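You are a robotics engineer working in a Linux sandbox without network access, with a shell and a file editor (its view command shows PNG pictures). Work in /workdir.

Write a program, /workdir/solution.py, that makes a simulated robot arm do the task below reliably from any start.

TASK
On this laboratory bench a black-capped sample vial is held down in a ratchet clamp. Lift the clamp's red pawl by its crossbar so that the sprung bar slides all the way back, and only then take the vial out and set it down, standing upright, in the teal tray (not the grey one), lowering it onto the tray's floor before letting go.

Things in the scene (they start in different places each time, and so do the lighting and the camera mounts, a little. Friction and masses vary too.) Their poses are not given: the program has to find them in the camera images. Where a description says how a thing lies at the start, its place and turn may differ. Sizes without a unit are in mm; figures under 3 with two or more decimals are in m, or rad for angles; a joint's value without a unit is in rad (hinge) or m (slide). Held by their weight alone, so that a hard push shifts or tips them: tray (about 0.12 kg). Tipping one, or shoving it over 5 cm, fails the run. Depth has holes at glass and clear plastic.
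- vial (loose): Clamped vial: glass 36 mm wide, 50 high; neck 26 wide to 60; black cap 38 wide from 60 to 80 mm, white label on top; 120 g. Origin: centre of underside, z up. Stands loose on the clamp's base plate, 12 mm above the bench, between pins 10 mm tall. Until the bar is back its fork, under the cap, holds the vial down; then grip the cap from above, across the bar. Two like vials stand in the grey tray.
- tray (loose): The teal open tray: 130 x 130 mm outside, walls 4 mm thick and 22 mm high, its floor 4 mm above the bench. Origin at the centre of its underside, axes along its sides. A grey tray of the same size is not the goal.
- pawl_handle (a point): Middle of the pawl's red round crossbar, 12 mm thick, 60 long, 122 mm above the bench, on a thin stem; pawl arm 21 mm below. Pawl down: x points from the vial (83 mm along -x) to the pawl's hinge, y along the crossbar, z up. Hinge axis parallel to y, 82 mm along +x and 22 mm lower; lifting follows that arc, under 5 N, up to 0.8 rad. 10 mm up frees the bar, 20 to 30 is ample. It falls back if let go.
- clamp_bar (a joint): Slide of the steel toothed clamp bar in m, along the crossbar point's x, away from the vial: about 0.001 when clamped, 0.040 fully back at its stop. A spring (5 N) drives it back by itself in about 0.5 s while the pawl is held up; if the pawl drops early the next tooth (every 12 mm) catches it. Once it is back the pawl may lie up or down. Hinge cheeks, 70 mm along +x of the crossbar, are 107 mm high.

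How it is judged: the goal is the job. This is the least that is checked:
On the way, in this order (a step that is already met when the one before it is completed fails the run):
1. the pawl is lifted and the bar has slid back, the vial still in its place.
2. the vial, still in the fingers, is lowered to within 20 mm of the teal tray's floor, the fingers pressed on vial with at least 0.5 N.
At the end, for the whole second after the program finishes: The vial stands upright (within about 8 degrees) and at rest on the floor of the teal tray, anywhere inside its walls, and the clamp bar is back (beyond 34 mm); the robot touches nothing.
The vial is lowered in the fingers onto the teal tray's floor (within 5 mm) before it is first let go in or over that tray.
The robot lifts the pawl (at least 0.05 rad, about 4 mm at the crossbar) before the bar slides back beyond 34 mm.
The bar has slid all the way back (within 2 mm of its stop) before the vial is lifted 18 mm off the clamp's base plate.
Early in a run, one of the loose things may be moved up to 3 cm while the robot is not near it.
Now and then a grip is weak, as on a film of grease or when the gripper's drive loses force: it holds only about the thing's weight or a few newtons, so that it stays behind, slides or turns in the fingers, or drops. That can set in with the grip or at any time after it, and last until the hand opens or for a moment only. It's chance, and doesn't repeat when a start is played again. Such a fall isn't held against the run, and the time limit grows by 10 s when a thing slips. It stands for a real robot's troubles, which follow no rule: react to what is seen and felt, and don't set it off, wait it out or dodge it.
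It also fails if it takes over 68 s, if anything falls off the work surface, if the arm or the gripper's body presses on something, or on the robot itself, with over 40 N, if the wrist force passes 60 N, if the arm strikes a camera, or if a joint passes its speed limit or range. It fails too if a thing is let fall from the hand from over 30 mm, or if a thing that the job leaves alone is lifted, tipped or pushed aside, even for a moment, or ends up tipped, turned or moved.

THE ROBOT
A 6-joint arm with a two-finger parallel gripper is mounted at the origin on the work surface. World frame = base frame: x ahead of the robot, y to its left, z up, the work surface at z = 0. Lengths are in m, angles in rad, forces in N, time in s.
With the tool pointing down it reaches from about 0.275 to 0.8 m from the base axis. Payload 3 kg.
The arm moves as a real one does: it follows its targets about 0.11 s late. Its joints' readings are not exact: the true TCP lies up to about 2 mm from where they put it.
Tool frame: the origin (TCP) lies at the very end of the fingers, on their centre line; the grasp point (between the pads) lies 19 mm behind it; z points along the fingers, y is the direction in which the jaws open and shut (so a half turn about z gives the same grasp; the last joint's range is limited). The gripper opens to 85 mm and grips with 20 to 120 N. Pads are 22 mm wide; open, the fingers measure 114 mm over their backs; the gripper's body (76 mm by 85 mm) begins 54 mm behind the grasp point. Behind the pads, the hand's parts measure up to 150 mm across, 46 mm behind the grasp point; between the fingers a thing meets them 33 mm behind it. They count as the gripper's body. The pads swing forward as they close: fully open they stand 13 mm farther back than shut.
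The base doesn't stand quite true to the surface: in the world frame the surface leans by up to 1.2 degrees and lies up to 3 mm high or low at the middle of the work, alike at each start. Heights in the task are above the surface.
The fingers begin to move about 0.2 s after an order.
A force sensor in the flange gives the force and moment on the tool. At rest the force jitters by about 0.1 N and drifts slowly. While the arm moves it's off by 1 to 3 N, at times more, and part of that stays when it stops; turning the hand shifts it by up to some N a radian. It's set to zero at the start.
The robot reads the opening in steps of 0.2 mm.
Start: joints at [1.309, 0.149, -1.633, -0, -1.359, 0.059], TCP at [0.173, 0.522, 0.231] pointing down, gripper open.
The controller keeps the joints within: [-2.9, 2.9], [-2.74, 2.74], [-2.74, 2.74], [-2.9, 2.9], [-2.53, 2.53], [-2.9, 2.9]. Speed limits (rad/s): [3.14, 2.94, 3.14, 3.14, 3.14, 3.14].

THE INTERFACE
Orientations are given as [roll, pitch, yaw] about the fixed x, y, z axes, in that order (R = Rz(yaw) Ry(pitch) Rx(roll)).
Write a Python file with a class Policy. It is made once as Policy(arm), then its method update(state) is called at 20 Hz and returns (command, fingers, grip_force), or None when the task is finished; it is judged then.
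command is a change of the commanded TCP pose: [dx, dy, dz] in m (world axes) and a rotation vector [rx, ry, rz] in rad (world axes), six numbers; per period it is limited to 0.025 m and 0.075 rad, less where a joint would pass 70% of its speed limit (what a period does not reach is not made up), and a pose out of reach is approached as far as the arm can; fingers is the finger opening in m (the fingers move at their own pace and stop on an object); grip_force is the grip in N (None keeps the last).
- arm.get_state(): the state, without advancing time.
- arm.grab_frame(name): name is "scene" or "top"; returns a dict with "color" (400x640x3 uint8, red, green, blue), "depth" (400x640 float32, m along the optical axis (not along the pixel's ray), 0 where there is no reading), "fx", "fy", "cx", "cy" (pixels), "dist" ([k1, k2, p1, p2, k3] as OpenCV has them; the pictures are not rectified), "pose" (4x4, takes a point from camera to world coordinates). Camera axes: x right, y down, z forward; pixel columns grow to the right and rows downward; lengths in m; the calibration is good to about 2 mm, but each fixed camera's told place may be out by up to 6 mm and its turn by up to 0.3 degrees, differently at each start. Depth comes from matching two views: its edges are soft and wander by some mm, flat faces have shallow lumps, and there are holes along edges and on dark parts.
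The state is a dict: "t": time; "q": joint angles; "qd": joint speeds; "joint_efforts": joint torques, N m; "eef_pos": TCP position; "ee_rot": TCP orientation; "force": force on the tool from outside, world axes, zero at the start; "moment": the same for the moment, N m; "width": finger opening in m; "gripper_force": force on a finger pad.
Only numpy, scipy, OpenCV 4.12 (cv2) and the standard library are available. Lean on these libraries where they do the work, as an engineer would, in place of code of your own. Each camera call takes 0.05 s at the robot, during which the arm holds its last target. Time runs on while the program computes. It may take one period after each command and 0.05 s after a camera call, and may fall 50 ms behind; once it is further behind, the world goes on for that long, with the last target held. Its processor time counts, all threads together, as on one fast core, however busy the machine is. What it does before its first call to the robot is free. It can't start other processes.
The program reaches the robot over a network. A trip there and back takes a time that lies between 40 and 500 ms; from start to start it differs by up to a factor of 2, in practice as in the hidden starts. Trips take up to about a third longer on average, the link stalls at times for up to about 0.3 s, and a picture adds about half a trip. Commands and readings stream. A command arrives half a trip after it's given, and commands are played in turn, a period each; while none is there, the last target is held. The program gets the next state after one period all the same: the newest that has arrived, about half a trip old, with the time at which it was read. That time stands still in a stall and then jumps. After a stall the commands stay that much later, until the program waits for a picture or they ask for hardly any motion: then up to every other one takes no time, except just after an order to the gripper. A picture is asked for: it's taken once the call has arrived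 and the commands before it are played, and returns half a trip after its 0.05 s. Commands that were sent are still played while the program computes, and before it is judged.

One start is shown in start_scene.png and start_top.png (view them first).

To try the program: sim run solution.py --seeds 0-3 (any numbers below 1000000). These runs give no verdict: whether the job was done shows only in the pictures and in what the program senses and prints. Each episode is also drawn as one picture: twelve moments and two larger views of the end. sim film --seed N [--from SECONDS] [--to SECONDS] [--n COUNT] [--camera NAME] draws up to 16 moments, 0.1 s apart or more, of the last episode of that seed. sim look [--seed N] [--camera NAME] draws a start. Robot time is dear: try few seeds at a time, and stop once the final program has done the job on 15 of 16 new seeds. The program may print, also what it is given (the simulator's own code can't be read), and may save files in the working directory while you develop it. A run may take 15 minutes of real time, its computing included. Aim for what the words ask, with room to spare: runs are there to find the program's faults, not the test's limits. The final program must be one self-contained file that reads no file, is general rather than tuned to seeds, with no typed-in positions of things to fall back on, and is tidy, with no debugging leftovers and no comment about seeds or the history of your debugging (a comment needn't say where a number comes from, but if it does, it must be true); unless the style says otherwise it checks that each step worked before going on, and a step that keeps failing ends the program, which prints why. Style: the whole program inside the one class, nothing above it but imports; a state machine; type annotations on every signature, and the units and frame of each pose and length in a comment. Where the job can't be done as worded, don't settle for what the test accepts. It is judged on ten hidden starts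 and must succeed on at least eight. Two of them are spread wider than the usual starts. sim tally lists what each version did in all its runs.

View /workdir/start_scene.png

View /workdir/start_top.png

```bash
cd /workdir; ls -la; sim --help; sim run --help; sim look --help; sim film --help; python -V; nproc; python -c "import matplotlib; print(matplotlib.__version__)"
```

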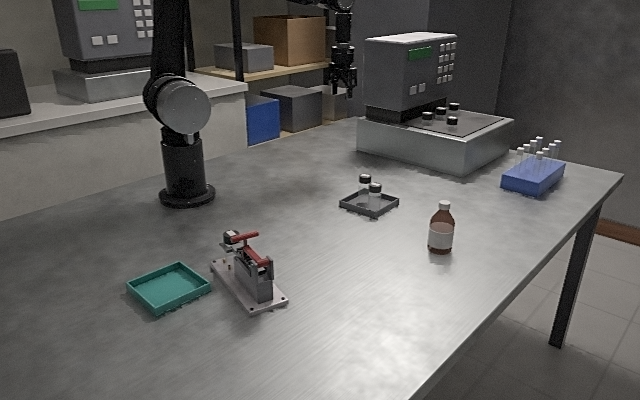

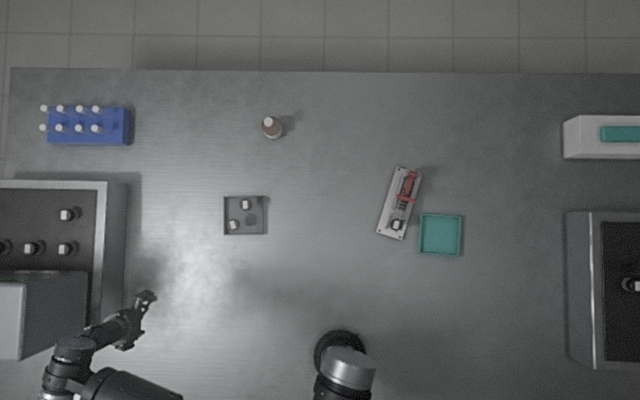

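```text
total 684
drwxr-xr-x  3 agent agent   4096 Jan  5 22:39 .
drwxr-xr-x 23 root  root    4096 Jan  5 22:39 ..
drwxr-xr-x  2 agent agent   4096 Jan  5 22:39 pics
-rw-r--r--  1 agent agent 358302 Jan  1  1970 start_scene.png
-rw-r--r--  1 agent agent 324005 Jan  1  1970 start_top.png
usage: sim [-h] {run,look,film,tally} ...

positional arguments:
  {run,look,film,tally}

options:
  -h, --help            show this help message and exit
usage: sim run [-h] [--seeds SEEDS] [--film] program

positional arguments:
  program

options:
  -h, --help     show this help message and exit
  --seeds SEEDS
  --film
usage: sim look [-h] [--seed SEED] [--camera CAMERA]

options:
  -h, --help       show this help message and exit
  --seed SEED
  --camera CAMERA
usage: sim film [-h] [--seed SEED] [--from START] [--to STOP] [--n N]
                [--camera CAMERA]

options:
  -h, --help       show this help message and exit
  --seed SEED
  --from START
  --to STOP
  --n N
  --camera CAMERA
Python 3.13.15
4
Traceback (most recent call last):
  File "<string>", line 1, in <module>
    import matplotlib; print(matplotlib.__version__)
    ^^^^^^^^^^^^^^^^^
ModuleNotFoundError: No module named 'matplotlib'
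```

```bash
cd /workdir; mkdir -p data; cat > cap.py <<'E'
import numpy as np, pickle, time, os
class Policy:
    def __init__(s, arm): s.arm=arm
    def update(s, st):
        out={'st':st,'top':[],'scene':[]}
        for i in range(4):
            for n in ('top','scene'):
                out[n].append(s.arm.grab_frame(n)); print(n, s.arm.get_state()['t'])
        print(st)
        k=len(os.listdir('/workdir/data'))
        h=int(abs(out['top'][0]['pose'][0,3])*1e7)%100000
        pickle.dump(out,open(f'/workdir/data/c{h}.pkl','wb')); print('saved',h)
        return None
E
time sim run cap.py --seeds 0-5; ls data pics
```

```text
seed 0: ran (3.27 s)
  peaks (forces smoothed over 0.04 s; joint_speed as a share of its limit): {'wrist_N': 0.01, 'joint_speed': 0.0}
  printed:
    top 0.1917
    scene 0.4333
    top 0.675
    scene 0.925
    top 1.1667
    scene 1.4167
    top 1.6583
    scene 1.9
    {'t': 0.0, 'q': array([ 1.30891523e+00,  1.49606208e-01, -1.63353998e+00,  8.52659710e-05,
           -1.35949958e+00,  5.88945377e-02]), 'qd': array([ 0.00112372, -0.00074937, -0.00188791, -0.0007572 , -0.00262629,
            0.00029061]), 'joint_efforts': array([-4.12348613e-01, -2.53401120e+01,  2.01447115e+01, -7.40299265e-01,
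           -4.02745726e-03,  3.25282793e-03]), 'eef_pos': array([0.1733148 , 0.52171959, 0.23075169]), 'ee_rot': array([-3.14157143e+00,  1.05619475e-03,  1.25000278e+00]), 'force': array([0., 0., 0.]), 'moment': array([-5.39419678e-05, -7.58980720e-04,  4.59115331e-04]), 'gripper_force': 0.0, 'width': 0.08537399999999999}
    saved 65776
seed 1: ran (3.07 s)
  peaks (forces smoothed over 0.04 s; joint_speed as a share of its limit): {'wrist_N': 0.01, 'joint_speed': 0.0}
  printed:
    top 0.1583
    scene 0.375
    top 0.6
    scene 0.825
    top 1.0417
    scene 1.2667
    top 1.4917
    scene 1.7083
    {'t': 0.0, 'q': array([ 1.30891770e+00,  1.49608470e-01, -1.63354342e+00,  8.28092045e-05,
           -1.35949888e+00,  5.89010660e-02]), 'qd': array([-3.62160825e-04,  2.98071546e-04, -1.57100240e-03,  4.76385996e-05,
            1.50844811e-03,  2.16544153e-03]), 'joint_efforts': array([-4.10614980e-01, -2.53505952e+01,  2.01486682e+01, -7.39112022e-01,
            4.80675265e-03,  7.49975559e-03]), 'eef_pos': array([0.17331391, 0.52171853, 0.23074887]), 'ee_rot': array([-3.14157413e+00,  1.06105154e-03,  1.24999924e+00]), 'force': array([0., 0., 0.]), 'moment': array([0.00879702, 0.00586434, 0.00331481]), 'gripper_force': 0.0, 'width': 0.08537399999999999}
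    saved 94088
seed 2: ran (3.51 s)
  peaks (forces smoothed over 0.04 s; joint_speed as a share of its limit): {'wrist_N': 0.01, 'joint_speed': 0.0}
  printed:
    top 0.2
    scene 0.475
    top 0.75
    scene 1.025
    top 1.3083
    scene 1.5833
    top 1.8583
    scene 2.1417
    {'t': 0.0, 'q': array([ 1.30892102e+00,  1.49608554e-01, -1.63354184e+00,  8.50358099e-05,
           -1.35950157e+00,  5.89030461e-02]), 'qd': array([-0.00063011, -0.00104347,  0.00163024,  0.00091232,  0.0004673 ,
           -0.00128935]), 'joint_efforts': array([-4.12319894e-01, -2.53576422e+01,  2.01443991e+01, -7.40458637e-01,
           -3.30205011e-03, -5.70367241e-03]), 'eef_pos': array([0.17331145, 0.52171908, 0.2307495 ]), 'ee_rot': array([-3.14157203e+00,  1.06236005e-03,  1.25000011e+00]), 'force': array([0., 0., 0.]), 'moment': array([-0.00013504,  0.00127801,  0.00096374]), 'gripper_force': 0.0, 'width': 0.08537399999999999}
    saved 9218
seed 3: ran (3.8 s)
  peaks (forces smoothed over 0.04 s; joint_speed as a share of its limit): {'wrist_N': 0.01, 'joint_speed': 0.0}
  printed:
    top 0.2167
    scene 0.5333
    top 0.85
    scene 1.15
    top 1.4667
    scene 1.7833
    top 2.0917
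    scene 2.4167
    {'t': 0.0, 'q': array([ 1.30891863e+00,  1.49608110e-01, -1.63354430e+00,  8.47553229e-05,
           -1.35949556e+00,  5.88997655e-02]), 'qd': array([-0.00098397,  0.00099288,  0.000499  ,  0.00134004, -0.00125914,
           -0.00078476]), 'joint_efforts': array([-4.19011013e-01, -2.53694818e+01,  2.01425980e+01, -7.31489610e-01,
            4.70462551e-04, -1.09142779e-03]), 'eef_pos': array([0.17331302, 0.52171951, 0.23074854]), 'ee_rot': array([-3.14157207e+00,  1.05836469e-03,  1.25000106e+00]), 'force': array([0., 0., 0.]), 'moment': array([-0.0069254 ,  0.00108471,  0.00527941]), 'gripper_force': 0.0, 'width': 0.08537399999999999}
    saved 39636
seed 4: ran (3.32 s)
  peaks (forces smoothed over 0.04 s; joint_speed as a share of its limit): {'wrist_N': 0.01, 'joint_speed': 0.0}
  printed:
    top 0.1833
    scene 0.45
    top 0.6917
    scene 0.9583
    top 1.2
    scene 1.4583
    top 1.7
    scene 1.95
    {'t': 0.0, 'q': array([ 1.30891828e+00,  1.49608574e-01, -1.63354253e+00,  8.67343712e-05,
           -1.35949837e+00,  5.88995973e-02]), 'qd': array([-0.0001856 ,  0.00042811, -0.00034732, -0.00082205, -0.00182639,
            0.00080172]), 'joint_efforts': array([-4.13714103e-01, -2.53638451e+01,  2.01425622e+01, -7.37288327e-01,
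           -1.04516201e-02, -4.31973545e-03]), 'eef_pos': array([0.17331256, 0.52171943, 0.23074906]), 'ee_rot': array([-3.14157022e+00,  1.05997832e-03,  1.25000046e+00]), 'force': array([0., 0., 0.]), 'moment': array([ 0.00122851, -0.00229773,  0.01075224]), 'gripper_force': 0.0, 'width': 0.08537399999999999}
    saved 5180
seed 5: ran (4.08 s)
  peaks (forces smoothed over 0.04 s; joint_speed as a share of its limit): {'wrist_N': 0.01, 'joint_speed': 0.0}
  printed:
    top 0.2583
    scene 0.6
    top 0.9583
    scene 1.2917
    top 1.65
    scene 1.9917
    top 2.3333
    scene 2.6833
    {'t': 0.0, 'q': array([ 1.30891882e+00,  1.49605957e-01, -1.63354317e+00,  8.09914485e-05,
           -1.35949790e+00,  5.88964960e-02]), 'qd': array([ 0.00063311,  0.00218699, -0.0007837 , -0.00178072, -0.00017243,
            0.00025682]), 'joint_efforts': array([-4.12923333e-01, -2.53784973e+01,  2.01345548e+01, -7.33603599e-01,
           -1.25972993e-02,  3.77695955e-03]), 'eef_pos': array([0.17331402, 0.52171913, 0.23075046]), 'ee_rot': array([-3.14157568e+00,  1.05720777e-03,  1.25000530e+00]), 'force': array([0., 0., 0.]), 'moment': array([-0.01034785, -0.00363945, -0.00088282]), 'gripper_force': 0.0, 'width': 0.08537399999999999}
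    saved 92194
6 run
data:
c39636.pkl
c5180.pkl
c65776.pkl
c9218.pkl
c92194.pkl
c94088.pkl

pics:

real	0m15.459s
user	0m0.031s
sys	0m0.009s
```

```bash
cd /workdir; i=0; for h in 65776 94088 9218 39636 5180 92194; do mv data/c$h.pkl data/s$i.pkl; i=$((i+1)); done
cat > v.py <<'E'
import numpy as np, pickle, cv2
np.set_printoptions(precision=4,suppress=True)
T=[];S=[]
for i in range(6):
    d=pickle.load(open(f'data/s{i}.pkl','rb'))
    T.append(d['top'][0]['color']);S.append(d['scene'][0]['color'])
    if i<2:
      for n in('top','scene'):
        f=d[n][0]; print({k:v for k,v in f.items() if k not in('color','depth')})
g=lambda L:np.vstack([np.hstack(L[i:i+2]) for i in (0,2,4)])[...,::-1]
cv2.imwrite('a.png',g(T));cv2.imwrite('b.png',g(S))
E
python v.py
```

View /workdir/a.png

View /workdir/b.png

```text
{'fx': 400.36956530807674, 'fy': 400.36956530807674, 'cx': 323.70443546685084, 'cy': 199.50377678662525, 'dist': array([0.019, 0.   , 0.   , 0.   , 0.   ]), 'pose': array([[-0.0074, -0.9983,  0.0585,  0.4366],
       [-1.    ,  0.0076,  0.0033,  0.0316],
       [-0.0037, -0.0584, -0.9983,  1.3141],
       [ 0.    ,  0.    ,  0.    ,  1.    ]])}
{'fx': 488.97341684646506, 'fy': 488.97341684646506, 'cx': 318.7839703627813, 'cy': 211.46869867372953, 'dist': array([-0.0012,  0.    ,  0.    ,  0.    ,  0.    ]), 'pose': array([[ 0.743 ,  0.2844, -0.6058,  1.241 ],
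       [ 0.6693, -0.3234,  0.669 , -0.7716],
       [-0.0057, -0.9025, -0.4306,  0.621 ],
       [ 0.    ,  0.    ,  0.    ,  1.    ]])}
{'fx': 400.36956530807674, 'fy': 400.36956530807674, 'cx': 323.70443546685084, 'cy': 199.50377678662525, 'dist': array([0.019, 0.   , 0.   , 0.   , 0.   ]), 'pose': array([[-0.0202, -0.9975,  0.0676,  0.4194],
       [-0.9998,  0.0207,  0.0067,  0.042 ],
       [-0.0081, -0.0674, -0.9977,  1.3355],
       [ 0.    ,  0.    ,  0.    ,  1.    ]])}
{'fx': 488.97341684646506, 'fy': 488.97341684646506, 'cx': 318.7839703627813, 'cy': 211.46869867372953, 'dist': array([-0.0012,  0.    ,  0.    ,  0.    ,  0.    ]), 'pose': array([[ 0.751 ,  0.2657, -0.6045,  1.2432],
       [ 0.6603, -0.3015,  0.6878, -0.7928],
       [ 0.0005, -0.9157, -0.4019,  0.5825],
       [ 0.    ,  0.    ,  0.    ,  1.    ]])}
```

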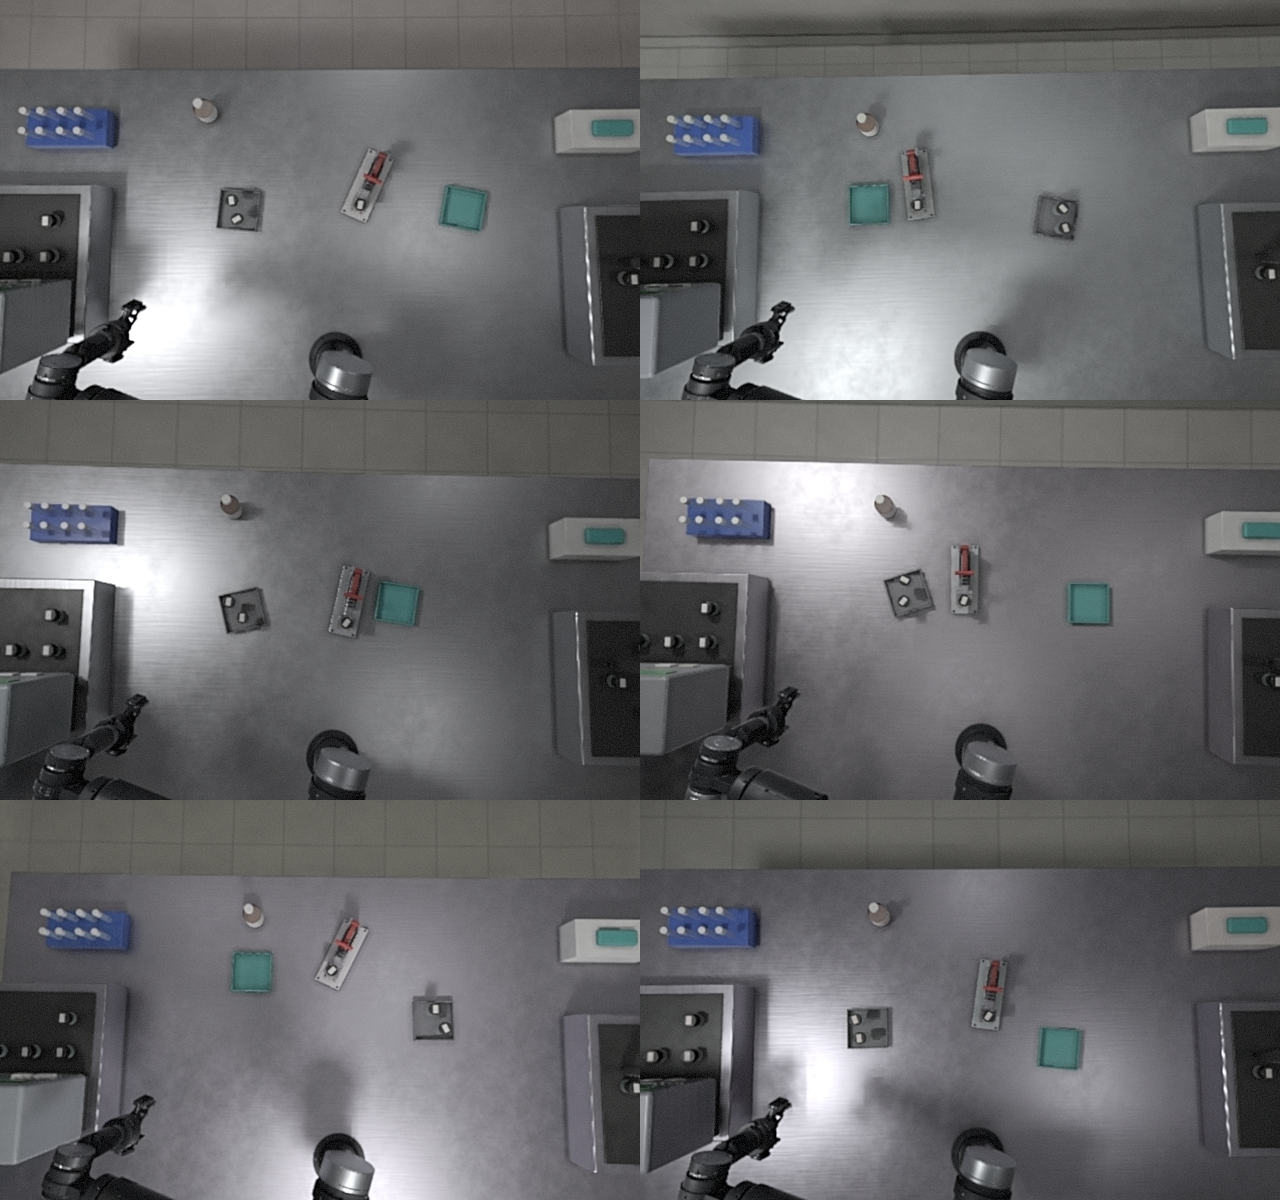

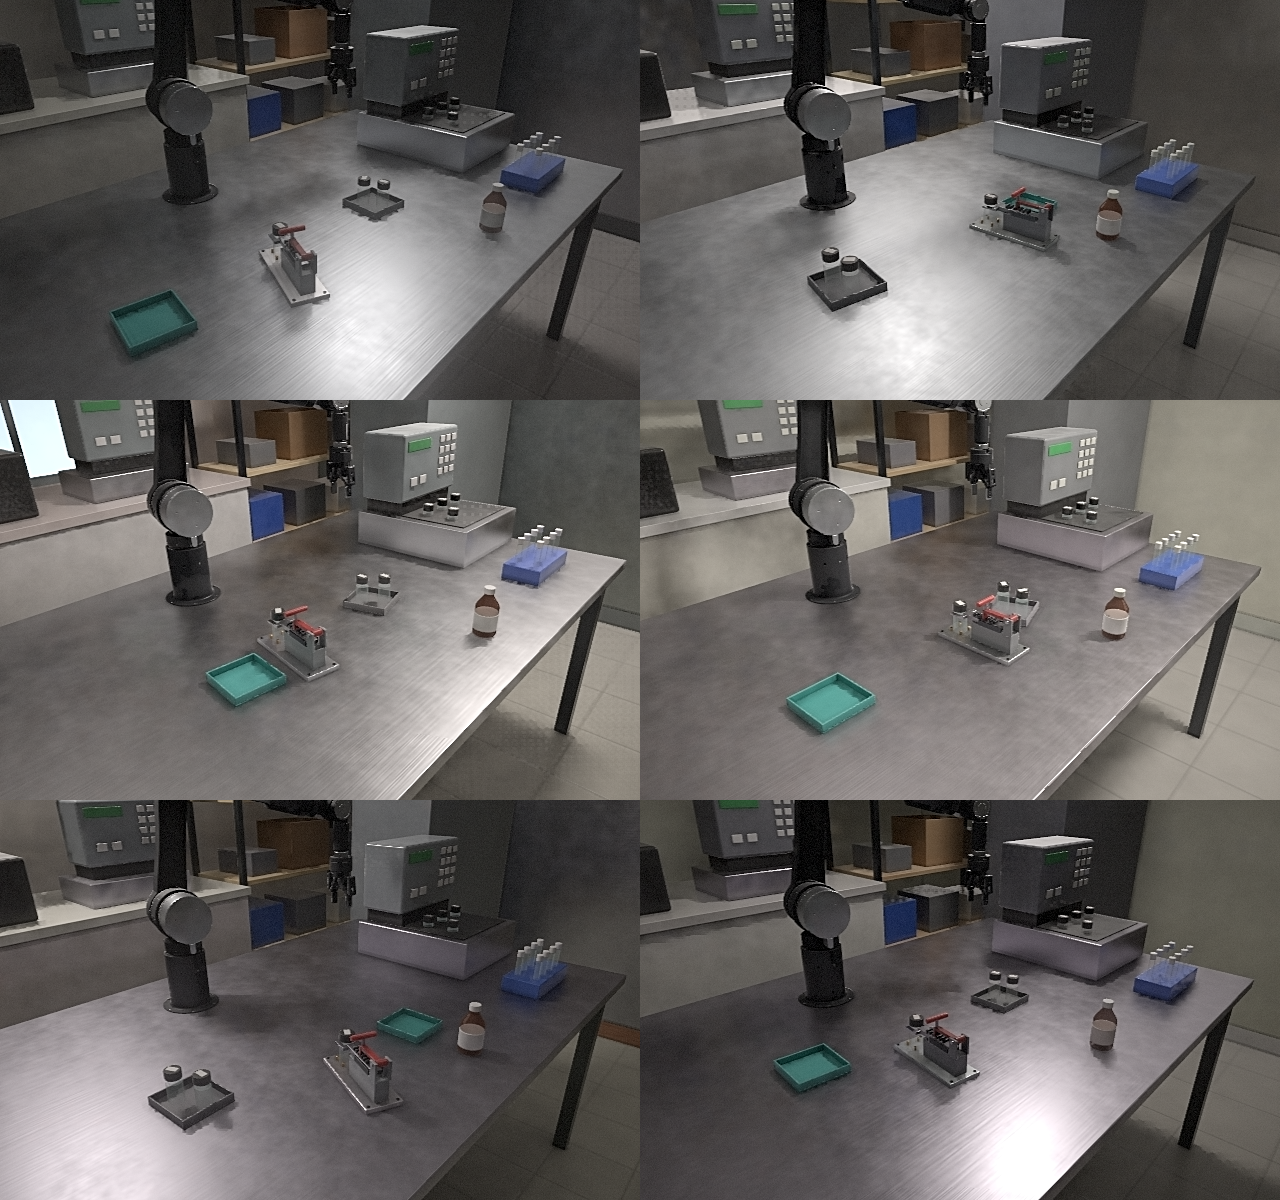

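```bash
cd /workdir; cat > u.py <<'E'
import numpy as np, pickle, cv2
np.set_printoptions(precision=4,suppress=True,linewidth=200)
def K(f): return np.array([[f['fx'],0,f['cx']],[0,f['fy'],f['cy']],[0,0,1]])
def rays(f):
    u,v=np.meshgrid(np.arange(640.),np.arange(400.))
    p=cv2.undistortPoints(np.stack([u,v],-1).reshape(-1,1,2),K(f),f['dist']).reshape(400,640,2)
    return np.dstack([p,np.ones((400,640))])@f['pose'][:3,:3].T
def cloud(f): return rays(f)*f['depth'][...,None]+f['pose'][:3,3]
def proj(f,P):
    P=np.asarray(P,float);c=(P.reshape(-1,3)-f['pose'][:3,3])@f['pose'][:3,:3]
    return cv2.projectPoints(c,np.zeros(3),np.zeros(3),K(f),f['dist'])[0].reshape(P.shape[:-1]+(2,))
def plane(f):
    P=cloud(f);m=(f['depth']>0)&(abs(P[...,2])<.03)&(P[...,0]>.15)&(P[...,0]<.78)&(abs(P[...,1])<.55)
    Q=P[m]
    for t in(.01,.005,.004):
        A=np.c_[Q[:,0]-.45,Q[:,1],np.ones(len(Q))];c=np.linalg.lstsq(A,Q[:,2],rcond=None)[0];r=A@c-Q[:,2];Q=Q[abs(r)<t]
    return c,r.std()
E
cat > v.py <<'E'
from u import *
rows=[]
for i in range(6):
    d=pickle.load(open(f'data/s{i}.pkl','rb'))
    f=d['top'][0];c=f['color'].astype(int);P=cloud(f)
    m=(c[...,0]>1.6*c[...,1])&(c[...,0]>60)&(P[...,2]>.08)&(P[...,2]<.14)&(P[...,0]<.68)
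    p=np.median(P[m],0);p[0]-=.03;p[2]=.08
    print(i,p,plane(f),plane(d['scene'][0]))
    r=[]
    for n in('top','scene'):
        f=d[n][0];u,v=proj(f,p).astype(int);s=np.s_[v-45:v+45,u-45:u+45]
        r.append(cv2.resize(f['color'][s][...,::-1],None,fx=5,fy=5,interpolation=cv2.INTER_CUBIC))
        z=cv2.applyColorMap(np.clip((cloud(f)[...,2]+.01)/.15*255,0,255).astype('u1'),cv2.COLORMAP_TURBO);z[f['depth']==0]=0
        r.append(cv2.resize(z[s],None,fx=5,fy=5,interpolation=0))
    rows.append(np.hstack(r))
    print(np.std([f['color'] for f in d['top']],0).mean(), np.median(np.std([f['depth'] for f in d['top']],0)))
cv2.imwrite('a.png',np.vstack(rows[:3]));cv2.imwrite('b.png',np.vstack(rows[3:]))
E
python v.py
```

View /workdir/a.png

View /workdir/b.png

```text
0 [ 0.5522 -0.1226  0.08  ] (array([-0.0166,  0.007 , -0.0013]), np.float64(0.002403424626160555)) (array([-0.0202,  0.0097,  0.0098]), np.float64(0.0018228963632003492))
1.8935286123320347 0.0023621172
1 [0.561  0.2087 0.08  ] (array([-0.0169,  0.0112, -0.0007]), np.float64(0.0024104430273835546)) (array([-0.0156,  0.0095, -0.0031]), np.float64(0.0017342634986407856))
1.8922096236087718 0.002416519
2 [ 0.5237 -0.0596  0.08  ] (array([-0.0121,  0.0063,  0.0026]), np.float64(0.0024202371687376684)) (array([-0.0156,  0.0113,  0.001 ]), np.float64(0.001799354860932614))
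2.0912423477549984 0.00244925
3 [0.5525 0.0613 0.08  ] (array([-0.0157,  0.002 ,  0.0066]), np.float64(0.0024053419093948303)) (array([-0.0142,  0.0036, -0.0035]), np.float64(0.0017972592382192011))
1.9844662035761835 0.0023951398
4 [ 0.645  -0.0064  0.08  ] (array([-0.0174,  0.0055,  0.0028]), np.float64(0.002406401588479752)) (array([-0.0181,  0.0068,  0.0055]), np.float64(0.0017399695296540217))
1.9112079304153777 0.0024407436
5 [ 0.5044 -0.0527  0.08  ] (array([-0.0164,  0.0062, -0.0003]), np.float64(0.002408353751036083)) (array([-0.0192,  0.0038, -0.0005]), np.float64(0.001786052812642441))
2.0663913442629984 0.0023868904
```

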